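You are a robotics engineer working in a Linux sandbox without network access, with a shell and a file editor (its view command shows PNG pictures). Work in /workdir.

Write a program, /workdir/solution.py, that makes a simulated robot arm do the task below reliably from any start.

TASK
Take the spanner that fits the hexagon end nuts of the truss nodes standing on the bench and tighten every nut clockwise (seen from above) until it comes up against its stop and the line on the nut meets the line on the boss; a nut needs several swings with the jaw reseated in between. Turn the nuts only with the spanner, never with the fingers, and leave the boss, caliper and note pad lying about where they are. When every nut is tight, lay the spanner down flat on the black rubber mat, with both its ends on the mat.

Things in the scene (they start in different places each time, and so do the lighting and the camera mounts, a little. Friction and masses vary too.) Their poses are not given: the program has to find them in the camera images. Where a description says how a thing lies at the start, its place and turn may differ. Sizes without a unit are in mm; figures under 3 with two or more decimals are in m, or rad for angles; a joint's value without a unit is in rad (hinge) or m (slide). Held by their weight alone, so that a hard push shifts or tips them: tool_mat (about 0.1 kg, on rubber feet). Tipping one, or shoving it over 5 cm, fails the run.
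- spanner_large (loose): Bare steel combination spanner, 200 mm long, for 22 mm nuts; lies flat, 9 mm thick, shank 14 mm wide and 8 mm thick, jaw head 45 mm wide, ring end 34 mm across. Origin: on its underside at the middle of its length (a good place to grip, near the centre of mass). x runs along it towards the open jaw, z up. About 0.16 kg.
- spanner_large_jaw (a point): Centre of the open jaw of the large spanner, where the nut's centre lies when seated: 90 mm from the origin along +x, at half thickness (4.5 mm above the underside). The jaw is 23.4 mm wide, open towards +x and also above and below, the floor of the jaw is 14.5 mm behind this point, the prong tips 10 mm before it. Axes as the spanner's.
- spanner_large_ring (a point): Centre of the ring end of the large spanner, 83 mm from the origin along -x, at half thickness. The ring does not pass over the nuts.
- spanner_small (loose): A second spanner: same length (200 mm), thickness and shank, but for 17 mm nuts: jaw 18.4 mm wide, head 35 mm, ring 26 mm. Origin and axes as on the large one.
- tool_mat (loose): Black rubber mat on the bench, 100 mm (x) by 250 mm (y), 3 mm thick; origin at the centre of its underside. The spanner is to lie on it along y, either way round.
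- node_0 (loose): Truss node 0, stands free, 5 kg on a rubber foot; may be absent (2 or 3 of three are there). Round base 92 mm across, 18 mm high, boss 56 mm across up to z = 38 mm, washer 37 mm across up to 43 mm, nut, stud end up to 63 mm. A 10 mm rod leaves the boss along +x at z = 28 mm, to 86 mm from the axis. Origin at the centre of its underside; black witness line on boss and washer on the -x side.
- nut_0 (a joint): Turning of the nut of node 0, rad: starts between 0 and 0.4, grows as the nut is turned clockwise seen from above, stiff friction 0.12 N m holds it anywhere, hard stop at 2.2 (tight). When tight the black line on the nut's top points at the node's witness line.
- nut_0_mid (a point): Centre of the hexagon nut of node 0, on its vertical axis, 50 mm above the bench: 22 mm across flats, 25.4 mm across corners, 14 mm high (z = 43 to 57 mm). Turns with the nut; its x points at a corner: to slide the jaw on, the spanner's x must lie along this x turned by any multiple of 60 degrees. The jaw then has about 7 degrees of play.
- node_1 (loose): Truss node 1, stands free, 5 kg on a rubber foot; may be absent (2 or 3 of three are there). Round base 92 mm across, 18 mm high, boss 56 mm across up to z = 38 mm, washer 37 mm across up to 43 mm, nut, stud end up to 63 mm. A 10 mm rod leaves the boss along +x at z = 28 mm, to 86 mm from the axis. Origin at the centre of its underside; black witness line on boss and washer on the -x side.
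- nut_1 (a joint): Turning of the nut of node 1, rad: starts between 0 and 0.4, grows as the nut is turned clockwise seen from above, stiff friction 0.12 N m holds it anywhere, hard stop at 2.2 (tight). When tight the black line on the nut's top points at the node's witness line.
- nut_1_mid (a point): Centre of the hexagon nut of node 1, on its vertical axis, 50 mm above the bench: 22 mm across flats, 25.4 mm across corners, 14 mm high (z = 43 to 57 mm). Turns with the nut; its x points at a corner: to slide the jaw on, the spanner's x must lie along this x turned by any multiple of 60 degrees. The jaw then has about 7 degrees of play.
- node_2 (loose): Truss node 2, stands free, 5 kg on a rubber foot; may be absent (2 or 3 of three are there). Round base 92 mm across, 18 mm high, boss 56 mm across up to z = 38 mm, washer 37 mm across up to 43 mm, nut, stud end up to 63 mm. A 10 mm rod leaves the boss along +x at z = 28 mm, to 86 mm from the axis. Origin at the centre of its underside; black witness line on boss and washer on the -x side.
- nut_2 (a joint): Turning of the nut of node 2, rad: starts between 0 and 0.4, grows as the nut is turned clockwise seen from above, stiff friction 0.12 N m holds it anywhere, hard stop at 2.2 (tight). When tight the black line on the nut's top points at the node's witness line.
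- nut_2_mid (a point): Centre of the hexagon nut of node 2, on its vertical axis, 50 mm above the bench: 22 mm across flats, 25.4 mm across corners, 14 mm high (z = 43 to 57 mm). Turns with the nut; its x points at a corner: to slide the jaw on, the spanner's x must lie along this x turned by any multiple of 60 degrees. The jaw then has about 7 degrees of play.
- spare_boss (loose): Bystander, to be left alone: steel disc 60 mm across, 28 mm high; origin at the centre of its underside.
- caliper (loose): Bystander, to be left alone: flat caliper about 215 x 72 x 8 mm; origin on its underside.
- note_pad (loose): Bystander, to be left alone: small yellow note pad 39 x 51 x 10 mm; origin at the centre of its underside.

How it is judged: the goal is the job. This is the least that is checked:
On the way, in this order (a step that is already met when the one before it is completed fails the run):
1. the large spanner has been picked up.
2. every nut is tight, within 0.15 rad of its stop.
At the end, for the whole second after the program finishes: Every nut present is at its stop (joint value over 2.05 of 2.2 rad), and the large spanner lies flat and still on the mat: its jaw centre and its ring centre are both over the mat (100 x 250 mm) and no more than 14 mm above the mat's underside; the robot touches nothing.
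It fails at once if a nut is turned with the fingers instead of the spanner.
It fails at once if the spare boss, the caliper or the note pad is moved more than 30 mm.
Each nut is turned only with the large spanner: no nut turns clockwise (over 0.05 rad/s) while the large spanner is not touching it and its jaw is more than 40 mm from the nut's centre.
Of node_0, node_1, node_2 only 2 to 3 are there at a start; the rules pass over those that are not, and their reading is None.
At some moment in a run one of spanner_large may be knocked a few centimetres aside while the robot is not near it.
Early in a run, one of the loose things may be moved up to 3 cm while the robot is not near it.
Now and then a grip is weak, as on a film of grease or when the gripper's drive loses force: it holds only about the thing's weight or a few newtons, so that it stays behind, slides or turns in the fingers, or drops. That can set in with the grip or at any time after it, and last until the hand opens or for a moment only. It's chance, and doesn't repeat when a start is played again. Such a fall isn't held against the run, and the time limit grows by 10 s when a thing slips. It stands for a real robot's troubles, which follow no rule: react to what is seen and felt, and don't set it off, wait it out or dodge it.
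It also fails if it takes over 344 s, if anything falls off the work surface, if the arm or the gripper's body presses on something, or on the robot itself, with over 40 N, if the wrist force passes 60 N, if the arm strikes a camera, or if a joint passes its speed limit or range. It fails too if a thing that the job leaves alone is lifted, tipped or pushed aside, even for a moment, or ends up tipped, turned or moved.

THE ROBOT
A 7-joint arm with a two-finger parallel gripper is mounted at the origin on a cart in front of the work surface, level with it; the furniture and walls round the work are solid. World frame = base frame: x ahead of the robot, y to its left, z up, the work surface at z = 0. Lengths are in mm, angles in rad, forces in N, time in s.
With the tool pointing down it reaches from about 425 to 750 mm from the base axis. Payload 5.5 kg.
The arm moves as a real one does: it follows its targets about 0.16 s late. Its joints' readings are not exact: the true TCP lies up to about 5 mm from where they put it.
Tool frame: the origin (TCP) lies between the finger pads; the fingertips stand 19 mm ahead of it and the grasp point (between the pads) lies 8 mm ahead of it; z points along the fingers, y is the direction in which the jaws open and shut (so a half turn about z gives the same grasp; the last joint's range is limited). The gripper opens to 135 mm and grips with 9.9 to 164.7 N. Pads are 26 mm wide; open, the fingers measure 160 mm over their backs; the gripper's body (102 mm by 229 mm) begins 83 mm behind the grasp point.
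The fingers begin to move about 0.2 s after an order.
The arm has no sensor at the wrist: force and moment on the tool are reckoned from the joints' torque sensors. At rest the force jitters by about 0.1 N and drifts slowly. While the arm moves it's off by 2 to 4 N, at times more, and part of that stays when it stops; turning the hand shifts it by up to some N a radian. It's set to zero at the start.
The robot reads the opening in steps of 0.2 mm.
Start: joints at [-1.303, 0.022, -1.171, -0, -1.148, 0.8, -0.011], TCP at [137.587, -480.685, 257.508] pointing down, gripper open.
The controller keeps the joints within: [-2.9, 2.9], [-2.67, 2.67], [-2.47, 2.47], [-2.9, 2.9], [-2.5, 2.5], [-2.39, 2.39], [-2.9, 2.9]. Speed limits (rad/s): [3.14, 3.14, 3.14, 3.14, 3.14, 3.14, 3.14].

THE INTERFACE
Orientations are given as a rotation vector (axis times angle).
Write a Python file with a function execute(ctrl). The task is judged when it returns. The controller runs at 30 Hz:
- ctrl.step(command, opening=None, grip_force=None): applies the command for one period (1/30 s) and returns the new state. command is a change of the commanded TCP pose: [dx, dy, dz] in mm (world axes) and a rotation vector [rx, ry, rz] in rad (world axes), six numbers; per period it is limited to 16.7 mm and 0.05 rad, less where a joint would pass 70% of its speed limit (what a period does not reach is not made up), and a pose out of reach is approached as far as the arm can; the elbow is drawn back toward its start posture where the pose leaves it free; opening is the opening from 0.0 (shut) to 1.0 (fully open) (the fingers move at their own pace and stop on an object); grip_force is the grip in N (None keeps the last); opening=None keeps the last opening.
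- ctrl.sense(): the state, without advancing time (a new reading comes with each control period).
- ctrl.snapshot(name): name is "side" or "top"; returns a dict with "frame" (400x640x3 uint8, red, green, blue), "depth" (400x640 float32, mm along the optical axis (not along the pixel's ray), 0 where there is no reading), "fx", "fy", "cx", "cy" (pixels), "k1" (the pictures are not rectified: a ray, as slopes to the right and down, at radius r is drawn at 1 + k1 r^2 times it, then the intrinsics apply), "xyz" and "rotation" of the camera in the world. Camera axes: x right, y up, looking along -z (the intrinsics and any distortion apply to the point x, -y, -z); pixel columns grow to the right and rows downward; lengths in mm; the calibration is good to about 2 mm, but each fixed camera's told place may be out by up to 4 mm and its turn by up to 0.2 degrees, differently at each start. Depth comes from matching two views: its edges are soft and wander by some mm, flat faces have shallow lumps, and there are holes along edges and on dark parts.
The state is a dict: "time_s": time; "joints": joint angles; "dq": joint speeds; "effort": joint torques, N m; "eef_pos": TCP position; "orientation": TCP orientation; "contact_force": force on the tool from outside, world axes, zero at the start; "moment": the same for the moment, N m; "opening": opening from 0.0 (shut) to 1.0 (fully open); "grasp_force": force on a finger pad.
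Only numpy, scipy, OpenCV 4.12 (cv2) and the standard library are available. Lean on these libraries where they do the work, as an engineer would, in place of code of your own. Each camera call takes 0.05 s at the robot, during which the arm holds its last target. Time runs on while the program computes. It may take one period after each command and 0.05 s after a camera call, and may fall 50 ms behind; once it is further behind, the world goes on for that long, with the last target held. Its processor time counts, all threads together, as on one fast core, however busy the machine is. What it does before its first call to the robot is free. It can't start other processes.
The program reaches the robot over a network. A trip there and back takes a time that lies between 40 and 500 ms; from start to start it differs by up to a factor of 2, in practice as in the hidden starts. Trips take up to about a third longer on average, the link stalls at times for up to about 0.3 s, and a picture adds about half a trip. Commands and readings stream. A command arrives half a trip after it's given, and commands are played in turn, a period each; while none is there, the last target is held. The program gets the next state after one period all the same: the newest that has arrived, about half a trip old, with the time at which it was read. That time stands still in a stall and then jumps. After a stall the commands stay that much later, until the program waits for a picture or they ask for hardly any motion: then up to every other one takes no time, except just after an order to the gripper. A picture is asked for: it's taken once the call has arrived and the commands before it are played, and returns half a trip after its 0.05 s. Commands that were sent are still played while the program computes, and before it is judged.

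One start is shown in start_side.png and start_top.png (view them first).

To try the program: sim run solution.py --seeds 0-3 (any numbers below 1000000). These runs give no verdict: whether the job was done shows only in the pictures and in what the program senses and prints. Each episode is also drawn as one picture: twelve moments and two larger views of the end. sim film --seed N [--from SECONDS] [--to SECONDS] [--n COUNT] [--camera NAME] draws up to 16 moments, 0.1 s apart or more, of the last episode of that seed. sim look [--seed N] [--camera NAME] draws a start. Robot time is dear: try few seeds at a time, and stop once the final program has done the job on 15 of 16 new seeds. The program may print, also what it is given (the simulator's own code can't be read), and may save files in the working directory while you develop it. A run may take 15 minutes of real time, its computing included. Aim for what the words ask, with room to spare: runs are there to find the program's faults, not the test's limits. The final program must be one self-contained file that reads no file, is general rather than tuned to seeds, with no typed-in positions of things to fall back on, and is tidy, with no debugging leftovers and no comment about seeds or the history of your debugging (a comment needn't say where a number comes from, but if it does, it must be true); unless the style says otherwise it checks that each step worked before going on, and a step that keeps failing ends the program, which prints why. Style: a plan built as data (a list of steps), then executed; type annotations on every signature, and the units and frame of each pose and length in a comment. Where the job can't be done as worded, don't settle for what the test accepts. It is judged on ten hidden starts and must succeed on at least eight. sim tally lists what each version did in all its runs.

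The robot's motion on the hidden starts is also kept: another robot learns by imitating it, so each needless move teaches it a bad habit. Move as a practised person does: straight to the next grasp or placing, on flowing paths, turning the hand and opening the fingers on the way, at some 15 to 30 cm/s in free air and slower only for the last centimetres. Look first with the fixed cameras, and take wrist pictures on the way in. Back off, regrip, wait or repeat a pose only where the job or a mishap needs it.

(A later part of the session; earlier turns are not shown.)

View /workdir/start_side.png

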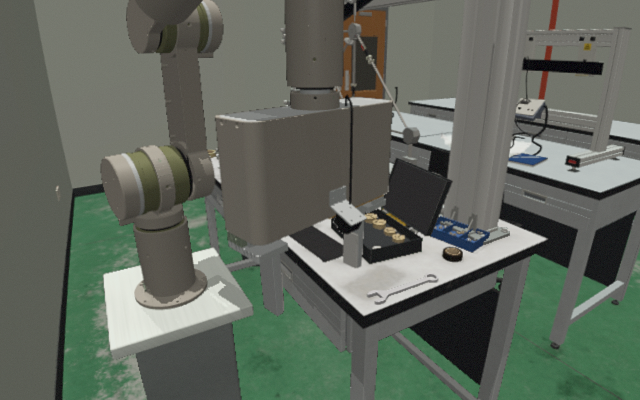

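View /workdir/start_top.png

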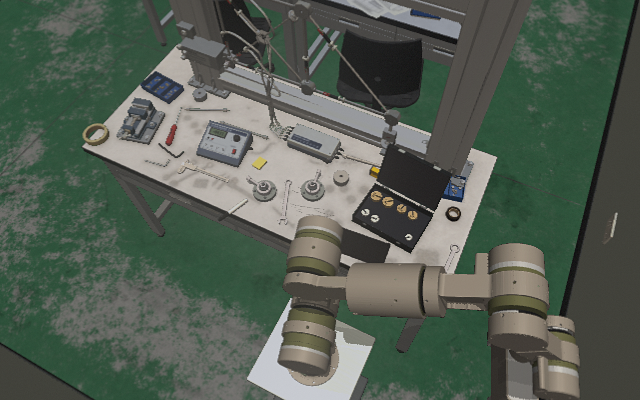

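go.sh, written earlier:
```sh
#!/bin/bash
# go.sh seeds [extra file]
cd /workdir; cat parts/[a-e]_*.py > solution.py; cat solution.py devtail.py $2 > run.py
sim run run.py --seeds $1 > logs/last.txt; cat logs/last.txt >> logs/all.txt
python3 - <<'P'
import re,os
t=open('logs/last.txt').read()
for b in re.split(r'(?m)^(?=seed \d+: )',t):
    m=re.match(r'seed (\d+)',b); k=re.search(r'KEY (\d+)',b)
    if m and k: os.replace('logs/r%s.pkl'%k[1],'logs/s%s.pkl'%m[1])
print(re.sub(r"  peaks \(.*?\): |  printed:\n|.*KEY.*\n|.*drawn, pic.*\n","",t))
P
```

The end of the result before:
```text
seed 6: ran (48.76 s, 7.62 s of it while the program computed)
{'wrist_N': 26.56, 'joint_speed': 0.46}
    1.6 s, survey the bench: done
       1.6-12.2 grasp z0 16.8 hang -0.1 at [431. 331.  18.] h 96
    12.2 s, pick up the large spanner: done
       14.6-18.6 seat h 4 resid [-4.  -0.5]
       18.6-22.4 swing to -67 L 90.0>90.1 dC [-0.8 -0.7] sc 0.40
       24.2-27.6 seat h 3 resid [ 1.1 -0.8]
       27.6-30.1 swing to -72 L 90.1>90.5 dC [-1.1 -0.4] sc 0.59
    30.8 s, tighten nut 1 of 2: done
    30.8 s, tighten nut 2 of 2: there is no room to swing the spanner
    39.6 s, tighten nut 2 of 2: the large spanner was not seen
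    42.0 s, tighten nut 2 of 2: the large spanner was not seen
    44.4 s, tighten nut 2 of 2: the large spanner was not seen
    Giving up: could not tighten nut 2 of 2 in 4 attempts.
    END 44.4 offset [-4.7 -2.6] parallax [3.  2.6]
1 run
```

```bash
cd /workdir; python3 pl.py logs/s6.pkl 8 32; cat > t8.py <<'E'
import pickle,glob,time,sys
exec(''.join(open(f).read() for f in sorted(glob.glob('parts/[a-e]_*.py'))))
ims=[]
for f in sorted(glob.glob('d3/s*')):
    d=pickle.load(open(f,'rb')); views=[View(c) for c in d['look']]; nodes=find_nodes(views[0]); t0=time.process_time(); T=Terrain(views,nodes); t1=time.process_time()
    im=cv2.applyColorMap(np.clip(T.heights*3,0,255).astype('u1'),cv2.COLORMAP_TURBO)[25:115,30:210][::-1,::-1]; im=cv2.resize(im,None,fx=3,fy=3,interpolation=cv2.INTER_NEAREST)
    px=lambda p:(int((660-p[1])/2),int((840-p[0])/2))
    o=[]
    for n in nodes:
        S=plan_swings(T,n,.2,0); o.append([(round(np.degrees(s.start)),round(np.degrees(s.end))) for s in S]); cv2.circle(im,px(n.xy),10,(255,255,255))
        for s in S:
            for h in (s.start,s.end): cv2.line(im,px(n.xy),px(n.xy-190*unit(h)),(255,255,255))
    print(f,'%.2f %.2f'%(t1-t0,time.process_time()-t1),o); ims.append(im)
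cv2.imwrite('pics/a.png',np.vstack([np.hstack(ims[i:i+4]) for i in range(0,16,4)]))
E
python3 t8.py
```

View /workdir/pics/p.png

View /workdir/pics/a.png

```text
grasp@8.1 touch_down@9.5 grasp@11.7 tighten@12.2 seat@14.8 swing@18.7 tighten@22.5 seat@24.2 swing@27.6 tighten@30.1 recover@30.8 d3/s00.pkl 0.17 0.21 [[(48, -22), (47, -27)], [(53, -17), (52, -22)]]
d3/s01.pkl 0.19 0.30 [[], [(35, -14), (55, -14), (55, 20)], [(71, 4), (73, -5)]]
d3/s02.pkl 0.14 0.26 [[], [(66, -4), (66, -9)]]
d3/s03.pkl 0.18 0.31 [[(52, -18), (52, -23)], [(56, -15), (55, -19)], []]
d3/s04.pkl 0.14 0.24 [[(57, -10), (60, -18)], []]
d3/s05.pkl 0.13 0.25 [[(49, -22), (48, -27)], [(51, -20), (50, -25)]]
d3/s06.pkl 0.14 0.26 [[(4, -67), (3, -72)], []]
d3/s07.pkl 0.19 0.30 [[(43, -28), (42, -32)], [], [(58, -13), (57, -17)]]
d3/s08.pkl 0.16 0.23 [[(78, 8), (77, 3)], [(-25, -51), (19, -51), (19, -40)]]
d3/s09.pkl 0.19 0.26 [[(31, -36), (34, -44)], [(41, -29), (41, -34)], []]
d3/s10.pkl 0.19 0.27 [[], [(73, 6), (75, -3)], [(41, -29), (40, -34)]]
d3/s11.pkl 0.14 0.24 [[(26, -44), (26, -49)], []]
d3/s12.pkl 0.13 0.25 [[(33, -34), (36, -42)], []]
d3/s13.pkl 0.14 0.24 [[(117, 47), (117, 42)], [(38, -29), (41, -37)]]
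d3/s14.pkl 0.14 0.25 [[], [(16, -51), (19, -59)]]
d3/s15.pkl 0.14 0.23 [[(49, -21), (48, -26)], [(22, -48), (22, -53)]]
```

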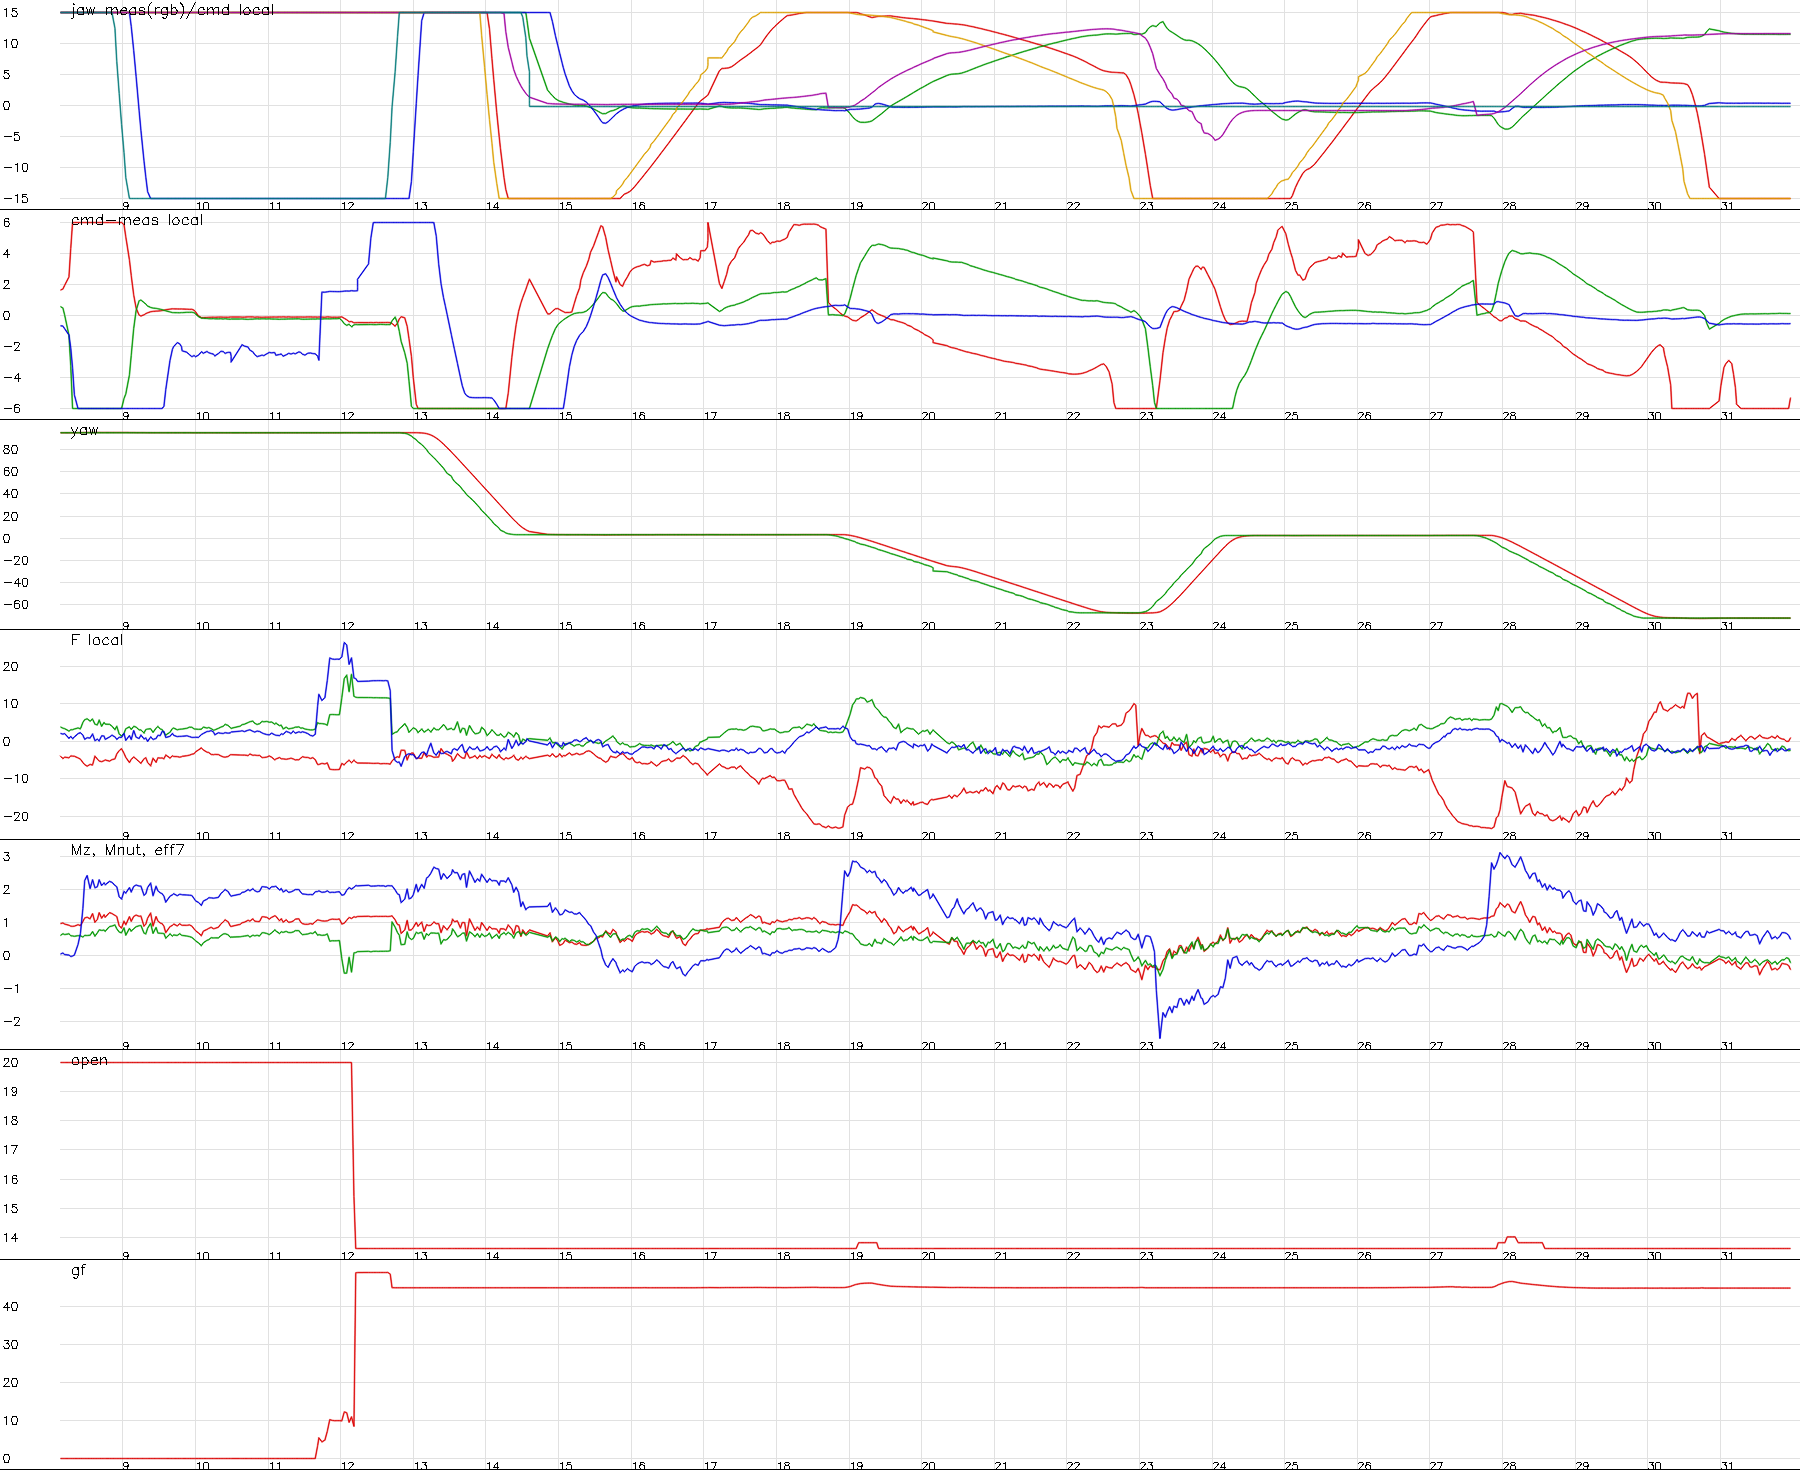

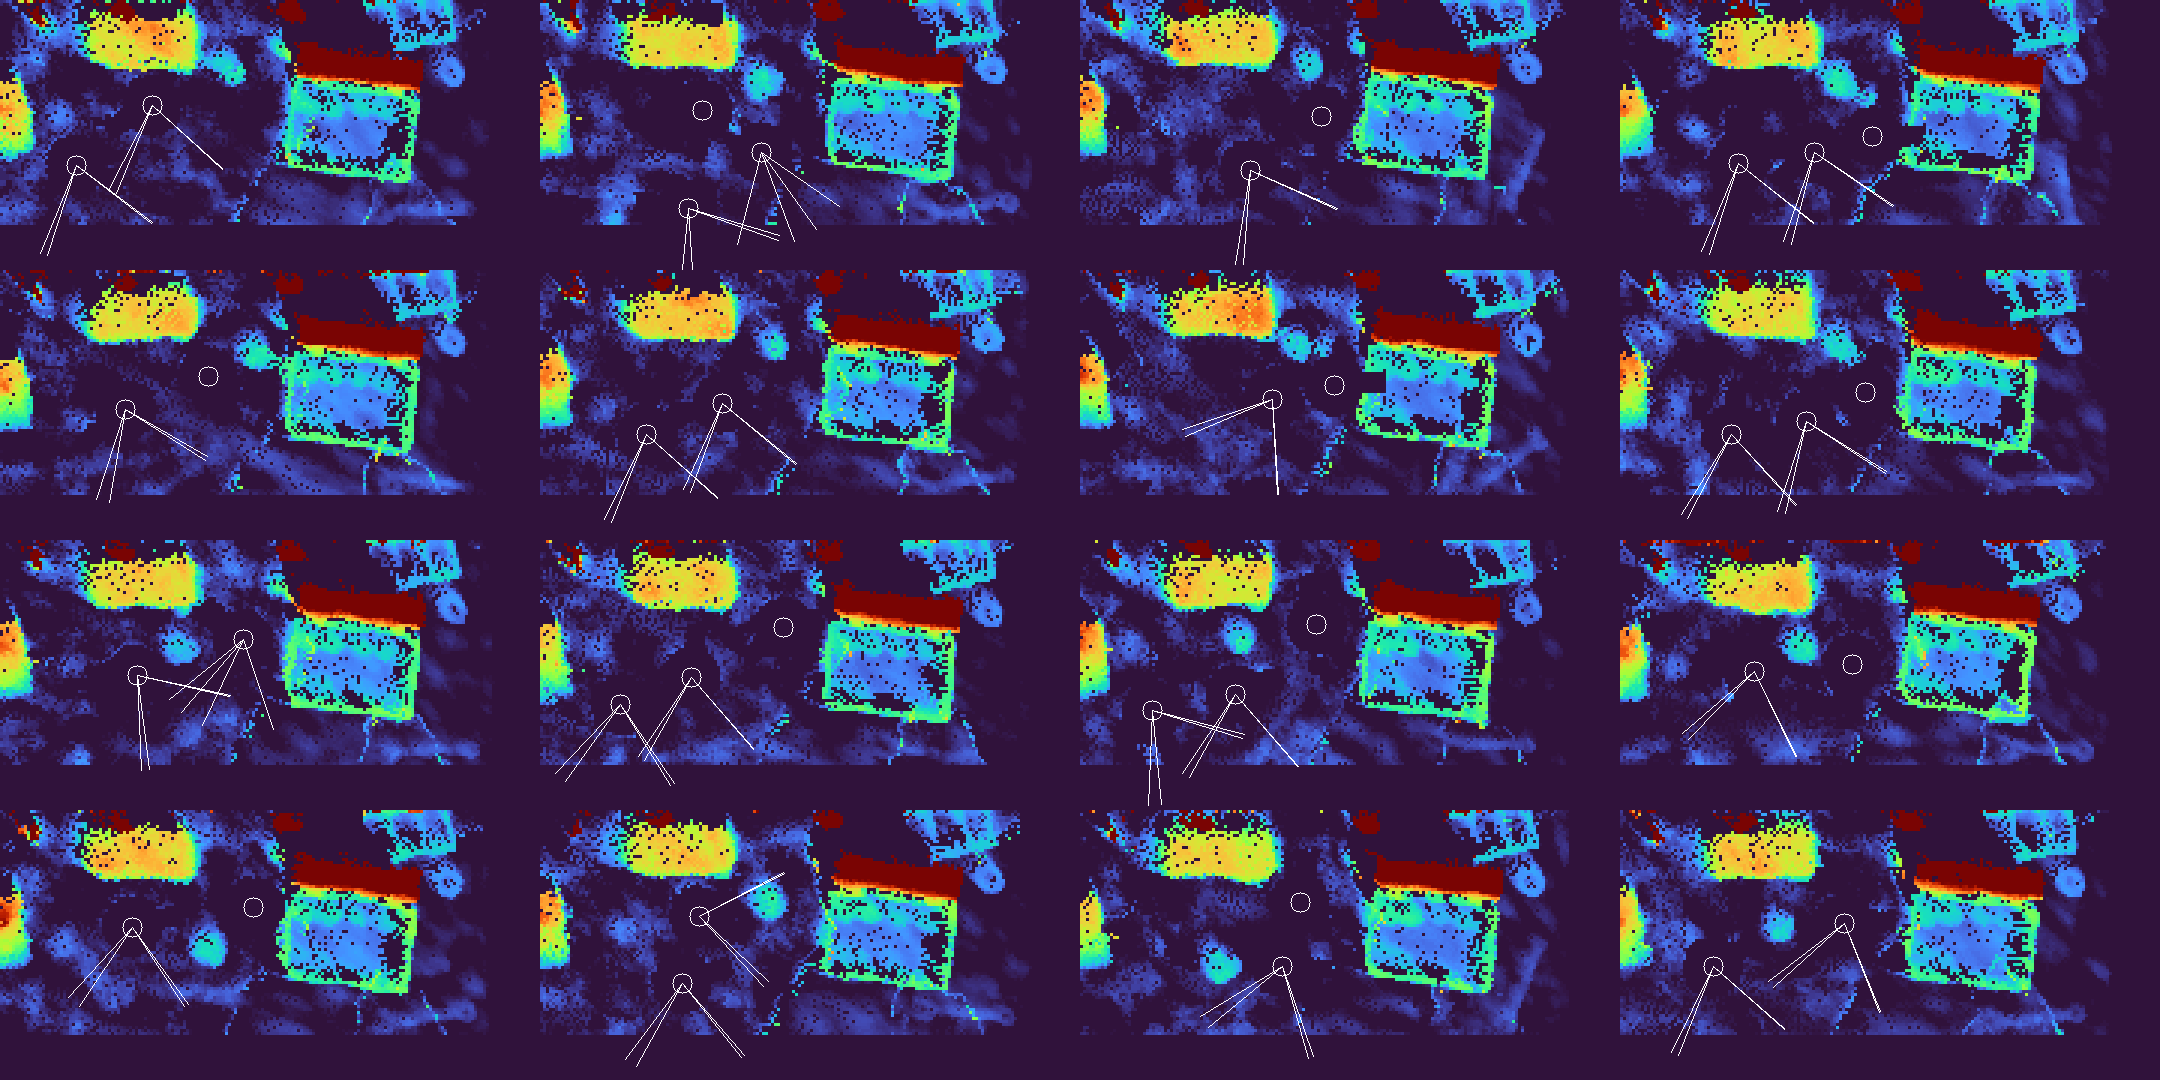

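```bash
cd /workdir; cat > ed.py <<'E'
def sub(f,*pairs):
    f='parts/'+f; s=open(f).read()
    for a,b in zip(pairs[::2],pairs[1::2]):
        if isinstance(a,tuple):
            i=s.index(a[0]); j=s.index(a[1],i) if a[1] else len(s); s=s[:i]+b+s[j:]
        else:
            assert a in s,a; s=s.replace(a,b)
    open(f,'w').write(s)
E
python3 - <<'E'
from ed import sub
sub('b_vision.py',
'''    """Something lying level: origin (mm, world x and y), heading of its x axis (rad), underside height (mm)."""
    xy: Array
    heading: float
    z: float = 0.0
''','''    """Where something lies, in the world."""
    xy: Array  # mm, its origin
    heading: float  # rad, its x axis
    z: float = 0.0  # mm, its underside at the origin
    slope: float = 0.0  # rise of its x axis per length
''',
"(view.eye[2] - pose.z - height)","(view.eye[2] - pose.z - height - pose.slope * outline[:, :1])",
"/ (view.eye[2] - z) * top / 2","/ (view.eye[2] - z) * (top / 2 + 100 * abs(pose.slope))",
('        weight = cv2.erode(usable','CELL = 1.5'),'''        return 0.25 * np.tanh(high_pass(log, usable) / 0.25)

    def changes(self, before: View) -> Array:
        """As `detail`, for a picture that is dark wherever this one differs from an earlier one of the same camera."""
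        old, new = before.shot["frame"].astype(np.float32), self.shot["frame"].astype(np.float32)
        change = np.abs(new - old * np.median((self.grey + 1) / (before.grey + 1))).max(-1)
        return high_pass(-0.3 * np.clip((change - 5) / 18, 0, 1), (self.height < 100) & (before.height < 100))


''',
'''def on_bench(''','''def high_pass(image: Array, usable: Array) -> Array:
    """An image less its local mean, and zero outside the usable pixels."""
    weight = cv2.erode(usable.astype(np.float32), np.ones((3, 3), np.uint8))
    mean = cv2.GaussianBlur(image * weight, (0, 0), COARSE) / (cv2.GaussianBlur(weight, (0, 0), COARSE) + 1e-6)
    return ((image - mean) * weight).astype(np.float32)


def on_bench(''',
"def find_bars(view: View, detail: Array, count: int)","def find_bars(view: View, detail: Array, allowed: Array, count: int)",
'''"""Long straight streaks on the bench, the clearest first: places where a spanner may lie."""''','''"""Long straight streaks among the allowed pixels, the clearest first: places where a spanner may lie."""''',
'''    bright = (view.grey > 0.4 * view.white) & (np.abs(view.height) < 22)
''','',"bright.astype(np.float32), centre, 5","allowed.astype(np.float32), centre, 5",
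"        for bar in find_bars(view, detail, 8):","        for bar in find_bars(view, detail, (view.grey > 0.4 * view.white) & (np.abs(view.height) < 22), 8):",
)
open('parts/b_vision.py','a').write('''

def find_moved_spanner(views: tuple[View, ...], before: tuple[View, ...], old: tuple[Pose, ...]) -> tuple[Pose, ...]:
    """The best match per camera of the large spanner, level or propped up, among what changed since earlier pictures.

    `old` is where each camera saw it in the earlier pictures; that place has changed too, and is passed over.
    """
    details = [view.changes(earlier) for view, earlier in zip(views, before)]
    rough = []
    for view, detail, ghost in zip(views, details, old):
        for bar, slope, flip in product(find_bars(view, detail, view.height < 100, 4), (0, -0.1, 0.1, -0.2, 0.2), (0, np.pi)):
            lean = (bar.xy - view.eye[:2]) / view.eye[2]  # how far a raised point seems shifted, per height
            skew = np.arcsin(np.clip(slope * turned(lean, -bar.heading - flip)[1], -1, 1))
            guess = Pose(bar.xy - 100 * abs(slope) * lean, bar.heading + flip - skew, 100 * abs(slope), slope)
            match = slide(view, detail, LARGE, guess, (60, 18))
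            seems = turned(match.xy + match.z * lean - ghost.xy, -ghost.heading)
            if abs(seems[1]) > 9 or abs(seems[0]) > 45 or abs(wrap(bar.heading - ghost.heading, np.pi)) > 0.08:
                rough.append(match)
    options = [tuple(fit(view, detail, LARGE, guess, (24, 24), 0.03, 2) for view, detail in zip(views, details))
               for guess in sorted(rough, key=lambda p: -p.score)[:6]]
    return max(options, key=lambda poses: sum(p.score ** 2 for p in poses), default=tuple(replace(p, score=0.0) for p in old))
''')
sub('c_plan.py',
"WORK_Z = 47.0  # mm, world height of the spanner's underside on a nut\nCARRY_Z = 90.0  # mm, least world height of the spanner's underside when it is carried\n",
"WORK_Z = 48.0  # mm, world height of the jaw's underside on a nut\nCARRY_Z = 82.0  # mm, least world height of the jaw's underside when the spanner is carried\nPITCH = 0.2  # rad by which the handle is raised at work, so that it passes over the other nuts\n",
"        self.nodes = nodes\n","        self.heights = ndimage.grey_opening(ndimage.grey_closing(self.heights, 2), 3)  # fill gaps, drop stray points\n        self.heights[self.heights < 24] = 0  # within the depth's noise\n        self.nodes = nodes\n",
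('    def highest(','def off_bearing'),'''    def under(self, points: Array, skip: Pose | None = None) -> Array:
        """Height (mm) of what stands at each of some world points (mm), leaving out one node."""
        heights = self.heights[self.cells(points)]
        for node in self.nodes:
            if skip is None or np.linalg.norm(node.xy - skip.xy) > 45:
                local = turned(points - node.xy, -node.heading)
                radius = np.hypot(*local.T)
                rod = (np.abs(local - (57, 0)) < (31, 9)).all(1)
                heights = np.maximum(heights, np.select([radius < 14, (radius < 28) | rod, radius < 46], [63, 43, 18]))
        return heights

    def least_height(self, xy: Array, heading: float, pitch: float, skip: Pose | None = None) -> float:
        """Height (mm) of the jaw's underside at which spanner or hand would touch something; TCP at xy (mm, world)."""
        return float(max((self.under(xy + turned(points, heading), skip) - above - (JAW - points[:, 0]) * pitch).max()
                         for points, above in ((HELD_SPANNER, 0), (HAND_BODY, 55))))


''',
'class Terrain:','''# With room to spare on all sides.
HELD_SPANNER = np.vstack([patch(-112, 112, 30), patch(-22, 22, 34)])
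HAND_BODY = patch(-65, 120, 135)


class Terrain:''',
('def swing_room','def plan_swings'),'''def swing_room(terrain: Terrain, node: Pose, heading: float) -> float:
    """Room (mm) under the spanner on a node's nut, and drawn back from it, at a heading (rad); negative if barred."""
    room = np.inf
    for gap in (0, FIRST_GAP):
        xy = node.xy - (JAW + gap) * unit(heading)
        if not 390 < np.linalg.norm(xy) < 725 or abs(off_bearing(xy, heading)) > WRIST_RANGE - 0.2:
            return -1.0
        room = min(room, WORK_Z + gap * PITCH - terrain.least_height(xy, heading, PITCH, node))
    return room


''',
"room = swing_room(terrain, node, headings)","room = np.array([swing_room(terrain, node, heading) for heading in headings])",
"if room[span].min() > 0:","if room[span].min() > 3:",
"(24 - room[span].min()) / 7","max(18 - room[span].min(), 0) / 6",
"max(terrain.highest(spanner.xy + turned(fingers, spanner.heading)), 16.0) \\\n            + ","terrain.under(spanner.xy + turned(fingers, spanner.heading)).max() + ",
)
sub('d_arm.py',
'class Arm:','''@dataclass(frozen=True)
class Leg:
    """A stretch of a move, given by its end."""
    tcp: Array  # mm, world
    heading: float  # rad, world
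    speed: float  # mm/s
    pitch: float = 0.0  # rad, jaw down


class Arm:''',
"        self.orientation = Rotation.from_rotvec","        self.pitch = 0.0  # rad, commanded\n        self.orientation = Rotation.from_rotvec",
'''def send(self, tcp: Array, heading: float) -> None:
        """Command a TCP place (mm, world) and a heading (rad) for one period, and watch the grip."""
        orientation = Rotation.from_euler("xz", [np.pi, heading + np.pi])''','''def send(self, tcp: Array, heading: float, pitch: float | None = None) -> None:
        """Command a TCP place (mm, world), a heading and maybe a new pitch (rad) for one period, and watch the grip."""
        self.pitch = self.pitch if pitch is None else pitch
        orientation = Rotation.from_euler("xyz", [np.pi, -self.pitch, heading + np.pi])''',
('    def glide(','    def look('),'''    def glide(self, legs: list[Leg], ease: float = 0.45) -> None:
        """Pass smoothly along some legs; corners, start and end are rounded over `ease` seconds."""
        poses, times = [np.r_[self.tcp, self.heading, self.pitch]], [0.0]
        for leg in legs:
            poses.append(np.r_[leg.tcp, leg.heading, leg.pitch])
            change = poses[-1] - poses[-2]
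            turn = np.hypot(change[3], 2.5 * change[4])
            times.append(times[-1] + max(np.linalg.norm(change[:3]) / leg.speed, turn / TURN_SPEED, 1e-3))
        window = np.hanning(int(ease / PERIOD) + 2)[1:-1]
        ticks = PERIOD * np.arange(2 - len(window), times[-1] / PERIOD + len(window))
        path = np.column_stack([np.convolve(np.interp(ticks, times, axis), window / window.sum(), "valid")
                                for axis in np.transpose(poses)])
        for pose in path:
            self.send(pose[:3], pose[3], pose[4])

    def arc_to(self, xy: Array, heading: float, z_from: float, z_to: float, pitch: float = 0.0) -> list[Leg]:
        """Legs from the present place to another (mm, world) that keep their distance from the robot's base."""
        shares = np.linspace(0, 1, 9)[1:]
        line = self.tcp[:2] + shares[:, None] * (xy - self.tcp[:2])
        radii = np.linalg.norm(line, axis=1)
        least = np.minimum(np.interp(shares, (0, 1), (np.linalg.norm(self.tcp[:2]), radii[-1])), 430)
        line *= np.maximum(least / radii, 1)[:, None]
        return [Leg(np.r_[p, z_from + s * (z_to - z_from)], self.heading + s * (heading - self.heading), FREE_SPEED,
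                    self.pitch + s * (pitch - self.pitch)) for p, s in zip(line, shares)]

''')
sub('e_job.py',
"    views: tuple[View, ...] = ()  # the first pictures\n","    lookout: int = 0  # the one from which the first pictures were taken\n    views: tuple[View, ...] = ()  # the first pictures\n    first_seen: tuple[Pose, ...] = ()  # the spanner in each of them\n",
"LOOKOUTS[self.tries % 2 if not self.views else 0]","LOOKOUTS[self.lookout]",
"[(np.r_[arm.tcp[:2], clear], arm.heading, 150.0),","[Leg(np.r_[arm.tcp[:2], clear], arm.heading, 150.0, arm.pitch),",
"self.tcp_z(CARRY_Z + 20)","self.tcp_z(CARRY_Z + 25)",
"        self.arm.width = 42.0\n        top, side","        self.arm.width, self.lookout = 42.0, self.tries % len(LOOKOUTS)\n        top, side",
"        self.views = views\n","        self.views, self.first_seen = views, sighting.per_view\n",
"lever: float = JAW  # mm from the TCP to the centre of the held spanner's jaw","lever: float = JAW  # mm, level distance from the TCP to the centre of the jaw at the working pitch\n    along: float = 0.0  # mm from the spanner's middle towards its jaw at which it is held",
('        sighting = find_large_spanner(views)\n        if sighting is None:\n            raise StepFailed("the large spanner was not seen")\n        self.spanner = self.merged','    def grasp'),'''        self.spanner = self.merged(find_moved_spanner(views, self.views, self.first_seen))
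        sighting = find_large_spanner(views)
        print("   DBG moved", self.spanner, sighting and sighting.pose)
        if sighting is not None and (sighting.pose.score > 0.75 or self.spanner.score < 0.4):
            self.spanner = self.merged(sighting.per_view)
        elif self.spanner.score < 0.3:
            self.spanner = None
            raise StepFailed("the large spanner was not seen")

''',
"        # A last look","        on_mat = (np.abs(turned(spanner.xy - self.mat.xy, -self.mat.heading)) < (125, 50)).all()\n        # A last look",
('        arm.glide([(np.r_[xy, self.tcp_z(80)]','    def touch_down'),'''        ground = self.bench_z + max(3.0 * on_mat, self.terrain.under(xy + turned(patch(-16, 16, arm.width / 2 + 15), heading)).max())
        arm.glide([Leg(np.r_[xy, self.tcp_z(80)], heading, FREE_SPEED), Leg(np.r_[xy, ground + 30], heading, 160.0),
                   Leg(np.r_[xy, ground + 9], heading, 60.0)], ease=0.35)
        touch = self.touch_down()
        if touch > ground + 6.5 and spanner.slope == 0:
            raise StepFailed("a finger landed on something beside the spanner")
        arm.width = 0.0
        arm.send(np.r_[xy, touch + 2], heading)
        arm.hold(lambda: arm.now.squeeze > 0.8 * GRIP and arm.now.width < SHANK + 1, 2.0)
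        if abs(arm.now.width - SHANK) > 1.5:
            raise StepFailed(f"the fingers closed to {arm.now.width:.1f} mm, not on the shank")
        level = spanner.slope == 0 and ground < self.bench_z + 5
        if level:
            self.bench_z = touch - 3.0 * on_mat
        self.hang, self.along, self.gauged = arm.now.tcp[2] - touch, along, False
        self.lever = (JAW - along) * np.cos(PITCH) - (FINGERTIP - 4.5) * np.sin(PITCH)
        arm.holding = True
        return level

''',
('    def carry(','    def put_on_mat'),'''    def carry(self, tcp: Array, heading: float, pitch: float) -> list[Leg]:
        """Legs that lift the spanner over everything on the way and lower it to a TCP place (mm, world)."""
        arm = self.arm
        z = max(self.tcp_z(max(CARRY_Z, self.terrain.least_height(leg.tcp[:2], leg.heading, leg.pitch) + 18)) + JAW * leg.pitch
                for leg in arm.arc_to(tcp[:2], heading, 0, 0, pitch))
        return [Leg(np.r_[arm.tcp[:2], z], arm.heading, 170.0, arm.pitch), *arm.arc_to(tcp[:2], heading, z, z, pitch),
                Leg(tcp, heading, NEAR_SPEED, pitch)]

''',
"(JAW - self.lever) * unit(heading)","self.along * unit(heading)",
"self.carry(xy, heading, 11)","self.carry(np.r_[xy, self.tcp_z(11)], heading, 0.0)",
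"arm.glide([(arm.tcp + (0, 0, 130)","arm.glide([Leg(arm.tcp + (0, 0, 130)",
"self.tcp_z(WORK_Z)]","self.tcp_z(WORK_Z) + (self.lever + gap) * np.tan(PITCH)]",
"FIRST_GAP - 5 * self.gauged)[:2], heading, WORK_Z))","FIRST_GAP - 5 * self.gauged), heading, PITCH))",
"legs = [(self.place_jaw(centre, swing.end, NEXT_GAP + 3), swing.end, 60.0)]","legs = [Leg(self.place_jaw(centre, swing.end, NEXT_GAP + 3), swing.end, 60.0, PITCH)]",
"legs += [(self.place_jaw(centre, h, NEXT_GAP + 3), h, FREE_SPEED)","legs += [Leg(self.place_jaw(centre, h, NEXT_GAP + 3), h, FREE_SPEED, PITCH)",
('            sway = (2','        raise StepFailed("the jaw did not bottom'),'''            sway, twist = (2 + stuck) * np.sin(phase), 0.1 * np.sin(phase)
            arm.send(self.place_jaw(centre + (aside + sway) * unit(heading + np.pi / 2), heading + twist, -depth), heading + twist)
''',
('            if arm.tcp[2] < self.tcp_z(WORK_Z + 12)','            self.put_on_mat()\n        arm.width = 36'),'''            if self.on_nut:
                arm.glide([Leg(arm.tcp + NEXT_GAP * np.r_[-unit(arm.heading), PITCH], arm.heading, 40.0, PITCH)])
''',
"        arm.width = 36.0\n","        self.on_nut, arm.width = False, 36.0\n",
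"    tries: int = 0","    on_nut: bool = False  # whether the jaw may be round a nut\n    tries: int = 0",
"            centre, rest = self.seat(","            self.on_nut = True\n            centre, rest = self.seat(",
"            arm.glide(legs, ease=0.3)\n        node.tight = True","            node.tight = following is None\n            arm.glide(legs, ease=0.3)\n            self.on_nut = False",
"        arm = self.arm\n        self.pick_up()\n        swings","        arm = self.arm\n        if node.tight:\n            return\n        self.pick_up()\n        swings",
)
E
python3 t8.py | cut -c1-150; cp logs/s6.pkl logs/mat6.pkl; ./go.sh 6-7
```

```text
d3/s00.pkl 0.16 0.16 [[(48, -22), (47, -27)], [(53, -17), (52, -22)]]
d3/s01.pkl 0.20 0.23 [[(41, -30), (40, -35)], [(35, -35), (35, -40)], [(71, 4), (73, -5)]]
d3/s02.pkl 0.17 0.20 [[(54, -16), (53, -21)], [(66, -4), (66, -9)]]
d3/s03.pkl 0.19 0.24 [[(52, -18), (52, -23)], [(56, -15), (55, -19)], [(79, 9), (79, 4)]]
d3/s04.pkl 0.16 0.18 [[(57, -10), (60, -18)], [(11, -56), (14, -64)]]
d3/s05.pkl 0.14 0.20 [[(49, -22), (48, -27)], [(51, -20), (50, -25)]]
d3/s06.pkl 0.17 0.20 [[(64, -7), (63, -12)], [(23, -48), (22, -52)]]
d3/s07.pkl 0.18 0.25 [[(43, -28), (42, -32)], [(31, -40), (30, -45)], [(58, -13), (57, -17)]]
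d3/s08.pkl 0.16 0.19 [[(78, 8), (77, 3)], [(-25, -61), (8, -61), (8, -40)]]
d3/s09.pkl 0.19 0.23 [[(91, 24), (94, 16)], [(41, -29), (41, -34)], [(-2, -72), (-3, -77)]]
d3/s10.pkl 0.18 0.23 [[(-2, -72), (-3, -77)], [(73, 6), (75, -3)], [(41, -29), (40, -34)]]
d3/s11.pkl 0.15 0.19 [[(26, -44), (26, -49)], [(32, -39), (31, -43)]]
d3/s12.pkl 0.15 0.16 [[(33, -34), (36, -42)], [(6, -65), (5, -70)]]
d3/s13.pkl 0.16 0.19 [[(57, -13), (57, -18)], [(38, -29), (41, -37)]]
d3/s14.pkl 0.16 0.19 [[(39, -28), (42, -36)], [(16, -51), (19, -59)]]
d3/s15.pkl 0.14 0.17 [[(49, -21), (48, -26)], [(22, -48), (22, -53)]]
seed 6: ran (63.57 s, 2.97 s of it while the program computed)
{'wrist_N': 25.85, 'joint_speed': 0.42}
    1.6 s, survey the bench: done
       1.6-12.0 grasp z0 16.8 hang -0.1 at [431. 331.  19.] h 96
    12.0 s, pick up the large spanner: done
       14.0-18.8 seat h 64 resid [-0.6  4.1]
       18.8-22.6 swing to -7 L 85.3>85.6 dC [-0.1 -0.8] sc 0.33
       24.5-27.9 seat h 63 resid [1.1 0.4]
       27.9-30.5 swing to -12 L 85.6>85.3 dC [-0.1 -1.4] sc 0.32
    31.4 s, tighten nut 1 of 2: done
       32.8-36.1 seat h -9 resid [ 0.4 -0.7]
       36.1-37.8 swing to -49 L 85.3>84.8 dC [-1.4 -0. ] sc 0.47
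       39.6-43.2 seat h 21 resid [ 1.5 -0.7]
       43.2-45.8 swing to -49 L 84.8>85.6 dC [-0.5  0.2] sc 0.29
       47.7-51.4 seat h 21 resid [ 1.3 -0.4]
       51.4-53.1 swing to -25 L 85.6>85.6 dC [-0.7 -0.1] sc 0.28
    54.0 s, tighten nut 2 of 2: done
    59.5 s, lay the spanner on the mat: done
    END 59.5 offset [-3.5 -0.5] parallax [3.  2.6]
seed 7: ran (76.47 s, 3.27 s of it while the program computed)
{'wrist_N': 22.06, 'joint_speed': 0.47}
    1.4 s, survey the bench: done
       1.4-12.7 grasp z0 16.8 hang -0.1 at [383. 369.  19.] h -92
    12.7 s, pick up the large spanner: done
       15.9-19.5 seat h 43 resid [-2.5  0.5]
       19.5-23.2 swing to -27 L 85.3>86.6 dC [0.1 0.3] sc 0.23
       25.1-28.8 seat h 42 resid [ 0.9 -0.6]
       28.8-31.4 swing to -32 L 86.6>86.6 dC [-0.9 -0.8] sc 0.32
    32.2 s, tighten nut 1 of 3: done
       34.4-38.0 seat h 58 resid [2.6 0.7]
       38.0-40.5 swing to -13 L 86.6>86.5 dC [-0.4 -1. ] sc 0.31
       42.3-46.4 seat h 57 resid [0.8 0.3]
       46.4-49.0 swing to -18 L 86.5>86.1 dC [-0.5 -1.3] sc 0.36
    49.8 s, tighten nut 2 of 3: done
       51.6-55.3 seat h 31 resid [0.9 0.5]
       55.3-57.7 swing to -36 L 86.1>86.7 dC [-0.3 -0. ] sc 0.27
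       59.6-63.7 seat h 33 resid [ 0.9 -0.1]
       63.7-66.4 swing to -44 L 86.7>86.4 dC [-1.2 -0.4] sc 0.30
    67.2 s, tighten nut 3 of 3: done
    72.5 s, lay the spanner on the mat: done
    END 72.5 offset [-2.   0.4] parallax [-6.8 -3. ]
2 run
```

```bash
cd /workdir; cat > x_more.py <<'E'
_ld=Job.lay_down
def lay_down(self):
    self.tries=0
    if not self.arm.holding: self.pick_up()
    v=self.go_to_lookout()
    for n in self.nodes:
        s=plan_swings(self.terrain,n.pose,NUT_STOP,self.arm.heading) ; h=s[0].start
        self.arm.glide(self.carry(self.place_jaw(n.felt,h,35),h,PITCH))
        c,rest=self.seat(n.felt,h); self.swing(c,Swing(h,h-0.45),rest)
        self.arm.glide([Leg(self.place_jaw(n.felt,h-.45,32),h-.45,60.,PITCH)])
    self.arm.glide([Leg(self.arm.tcp+(0,0,60),self.arm.heading,150.,PITCH)])
    self.go_to_lookout()
Job.lay_down=lay_down; POST=False
E
sed -i 's/h-0.45/h-1.45/; s/h-.45/h-1.45/g' x_more.py
cat > nuts.py <<'E'
import pickle,glob,time,sys
exec(''.join(open(f).read() for f in sorted(glob.glob('parts/[a-e]_*.py'))))
tiles=[]
for s in sys.argv[1:]:
    log,pics,nodes=pickle.load(open('logs/s%s.pkl'%s,'rb'))
    P=[View(p[3]) for p in pics if p[0]=='top' and p[2]=='go_to_lookout']
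    if len(P)<2: continue
    pairs=[(P[0],P[-1])]+([(P[-2],P[-1])] if len(P)>2 else [])
    for xy,h,seen in nodes:
        col=[]
        for a,b in pairs:
            X,Y=np.meshgrid(np.arange(20,-20,-.25),np.arange(20,-20,-.25),indexing='ij')
            w=seen+turned(np.dstack([X,Y]),h+np.pi)
            im=cv2.remap(b.grey-a.grey,a.pixels(np.dstack([w,X*0+57])),None,cv2.INTER_LINEAR)
            im=cv2.cvtColor(np.clip(128+2.5*im,0,255).astype('u1'),cv2.COLOR_GRAY2BGR)
            cv2.circle(im,(80,80),51,(0,0,255)); cv2.line(im,(80,0),(80,25),(0,200,0)); cv2.putText(im,s,(2,12),0,.45,(255,0,0))
            for t in (1.8,2.2): cv2.line(im,(int(80-55*np.sin(t)),int(80-55*np.cos(t))),(int(80-75*np.sin(t)),int(80-75*np.cos(t))),(255,100,0))
            col.append(im)
        if len(col)<2: col.append(col[0]*0)
        tiles.append(np.vstack(col if 'two' in __import__('os').environ else col[:1]))
while len(tiles)%10: tiles.append(tiles[0]*0)
cv2.imwrite('pics/a.png',np.vstack([np.hstack(tiles[i:i+10]) for i in range(0,len(tiles),10)]))
E
python3 nuts.py 6 7; cp pics/a.png pics/b.png; ./go.sh 0-2 x_more.py; two=1 python3 nuts.py 0 1 2
```

View /workdir/pics/b.png

View /workdir/pics/a.png

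```text
seed 0: ran (86.27 s, 3.16 s of it while the program computed)
{'wrist_N': 26.47, 'joint_speed': 0.42}
    1.4 s, survey the bench: done
       1.4-11.9 grasp z0 16.8 hang -0.1 at [491. 296.  19.] h -96
    11.9 s, pick up the large spanner: done
       15.3-21.2 seat h 53 resid [5.5 2.7]
       21.2-25.1 swing to -17 L 85.3>83.1 dC [-3.4 -0.9] sc 0.23
       26.9-31.4 seat h 53 resid [ 0.9 -0.5]
       31.4-34.1 swing to -22 L 83.1>82.8 dC [-1.2 -1.1] sc 0.28
    35.0 s, tighten nut 1 of 2: done
       37.0-40.8 seat h 48 resid [2.3 0.7]
       40.8-43.2 swing to -22 L 82.8>82.2 dC [-0.9 -0.8] sc 0.17
       45.1-48.8 seat h 48 resid [ 0.6 -0.6]
       48.8-51.5 swing to -27 L 82.2>82.3 dC [-0.7 -0.4] sc 0.20
    52.4 s, tighten nut 2 of 2: done
       61.4-64.9 seat h -6 resid [ 0.5 -0.7]
       64.9-67.9 swing to -89 L 82.3>82.6 dC [-0.9 -0.2] sc 0.41
       71.8-75.5 seat h 59 resid [1.1 0.9]
       75.5-78.4 swing to -24 L 82.6>83.0 dC [-0.3 -0.4] sc 0.29
    84.2 s, lay the spanner on the mat: done
    END 84.2 offset [-2.2  5.5] parallax [-9.2 -4.5]
seed 1: ran (106.23 s, 3.45 s of it while the program computed)
{'wrist_N': 34.3, 'joint_speed': 0.44}
    1.4 s, survey the bench: done
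       1.4-12.1 grasp z0 16.8 hang -0.0 at [ 419. -190.   19.] h 99
    12.1 s, pick up the large spanner: done
       14.6-18.6 seat h 95 resid [3.4 0.2]
       18.6-22.2 swing to 25 L 85.3>85.0 dC [ 0.5 -1.5] sc 0.20
       24.1-27.7 seat h 95 resid [1.  0.3]
       27.7-30.3 swing to 20 L 85.0>84.9 dC [ 0.6 -1.3] sc 0.24
    31.2 s, tighten nut 1 of 3: done
       32.5-35.9 seat h 41 resid [-0.5  0.3]
       35.9-38.4 swing to -30 L 84.9>85.4 dC [-0.5 -0.4] sc 0.26
       40.3-44.2 seat h 40 resid [ 1.  -0.6]
       44.2-46.8 swing to -35 L 85.4>85.3 dC [-1.1 -0.7] sc 0.29
    47.7 s, tighten nut 2 of 3: done
       50.1-53.5 seat h 71 resid [0.8 0.9]
       53.5-55.9 swing to 4 L 85.3>85.2 dC [ 0.  -1.1] sc 0.32
       57.7-61.3 seat h 73 resid [0.8 0.5]
       61.3-64.0 swing to -5 L 85.2>84.8 dC [ 0.1 -1.6] sc 0.39
    64.9 s, tighten nut 3 of 3: done
       73.6-77.0 seat h -14 resid [-0.2 -0.7]
       77.0-79.9 swing to -97 L 84.8>85.5 dC [-1. -0.] sc 0.58
       83.6-87.1 seat h 41 resid [0.3 0.3]
       87.1-89.9 swing to -42 L 85.5>85.6 dC [-1.  -0.7] sc 0.47
       92.7-96.1 seat h 16 resid [ 0.9 -0.7]
       96.1-99.0 swing to -67 L 85.6>85.5 dC [-1.4 -0.5] sc 0.52
    104.2 s, lay the spanner on the mat: done
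    END 104.2 offset [-1.3  0. ] parallax [  3.6 -11.5]
seed 2: ran (80.78 s, 3.03 s of it while the program computed)
{'wrist_N': 25.26, 'joint_speed': 0.42}
    1.5 s, survey the bench: done
       1.5-12.5 grasp z0 16.8 hang -0.1 at [409. 360.  19.] h 93
    12.5 s, pick up the large spanner: done
       14.4-18.9 seat h 66 resid [0.5 4.4]
       18.9-22.7 swing to -4 L 85.3>81.6 dC [-2.1 -4.3] sc 0.37
       24.6-28.6 seat h 66 resid [0.9 0.6]
       28.6-31.4 swing to -9 L 81.6>81.0 dC [-0.2 -1.6] sc 0.36
    32.3 s, tighten nut 1 of 2: done
       34.3-38.2 seat h 54 resid [2.7 0.7]
       38.2-40.7 swing to -16 L 81.0>81.6 dC [ 0.  -0.4] sc 0.32
       42.5-46.5 seat h 54 resid [1.1 0.5]
       46.5-49.1 swing to -21 L 81.6>81.7 dC [-0.1 -1.1] sc 0.34
    50.0 s, tighten nut 2 of 2: done
       57.5-61.2 seat h -0 resid [ 0.  -0.5]
       61.2-64.1 swing to -83 L 81.7>81.6 dC [-1.  -0.1] sc 0.33
       67.3-70.7 seat h 12 resid [ 0.5 -0.7]
       70.7-73.5 swing to -71 L 81.6>81.8 dC [-0.8 -0.2] sc 0.41
    78.8 s, lay the spanner on the mat: done
    END 78.8 offset [-5.1 -0.2] parallax [-3.5  5.7]
3 run
```

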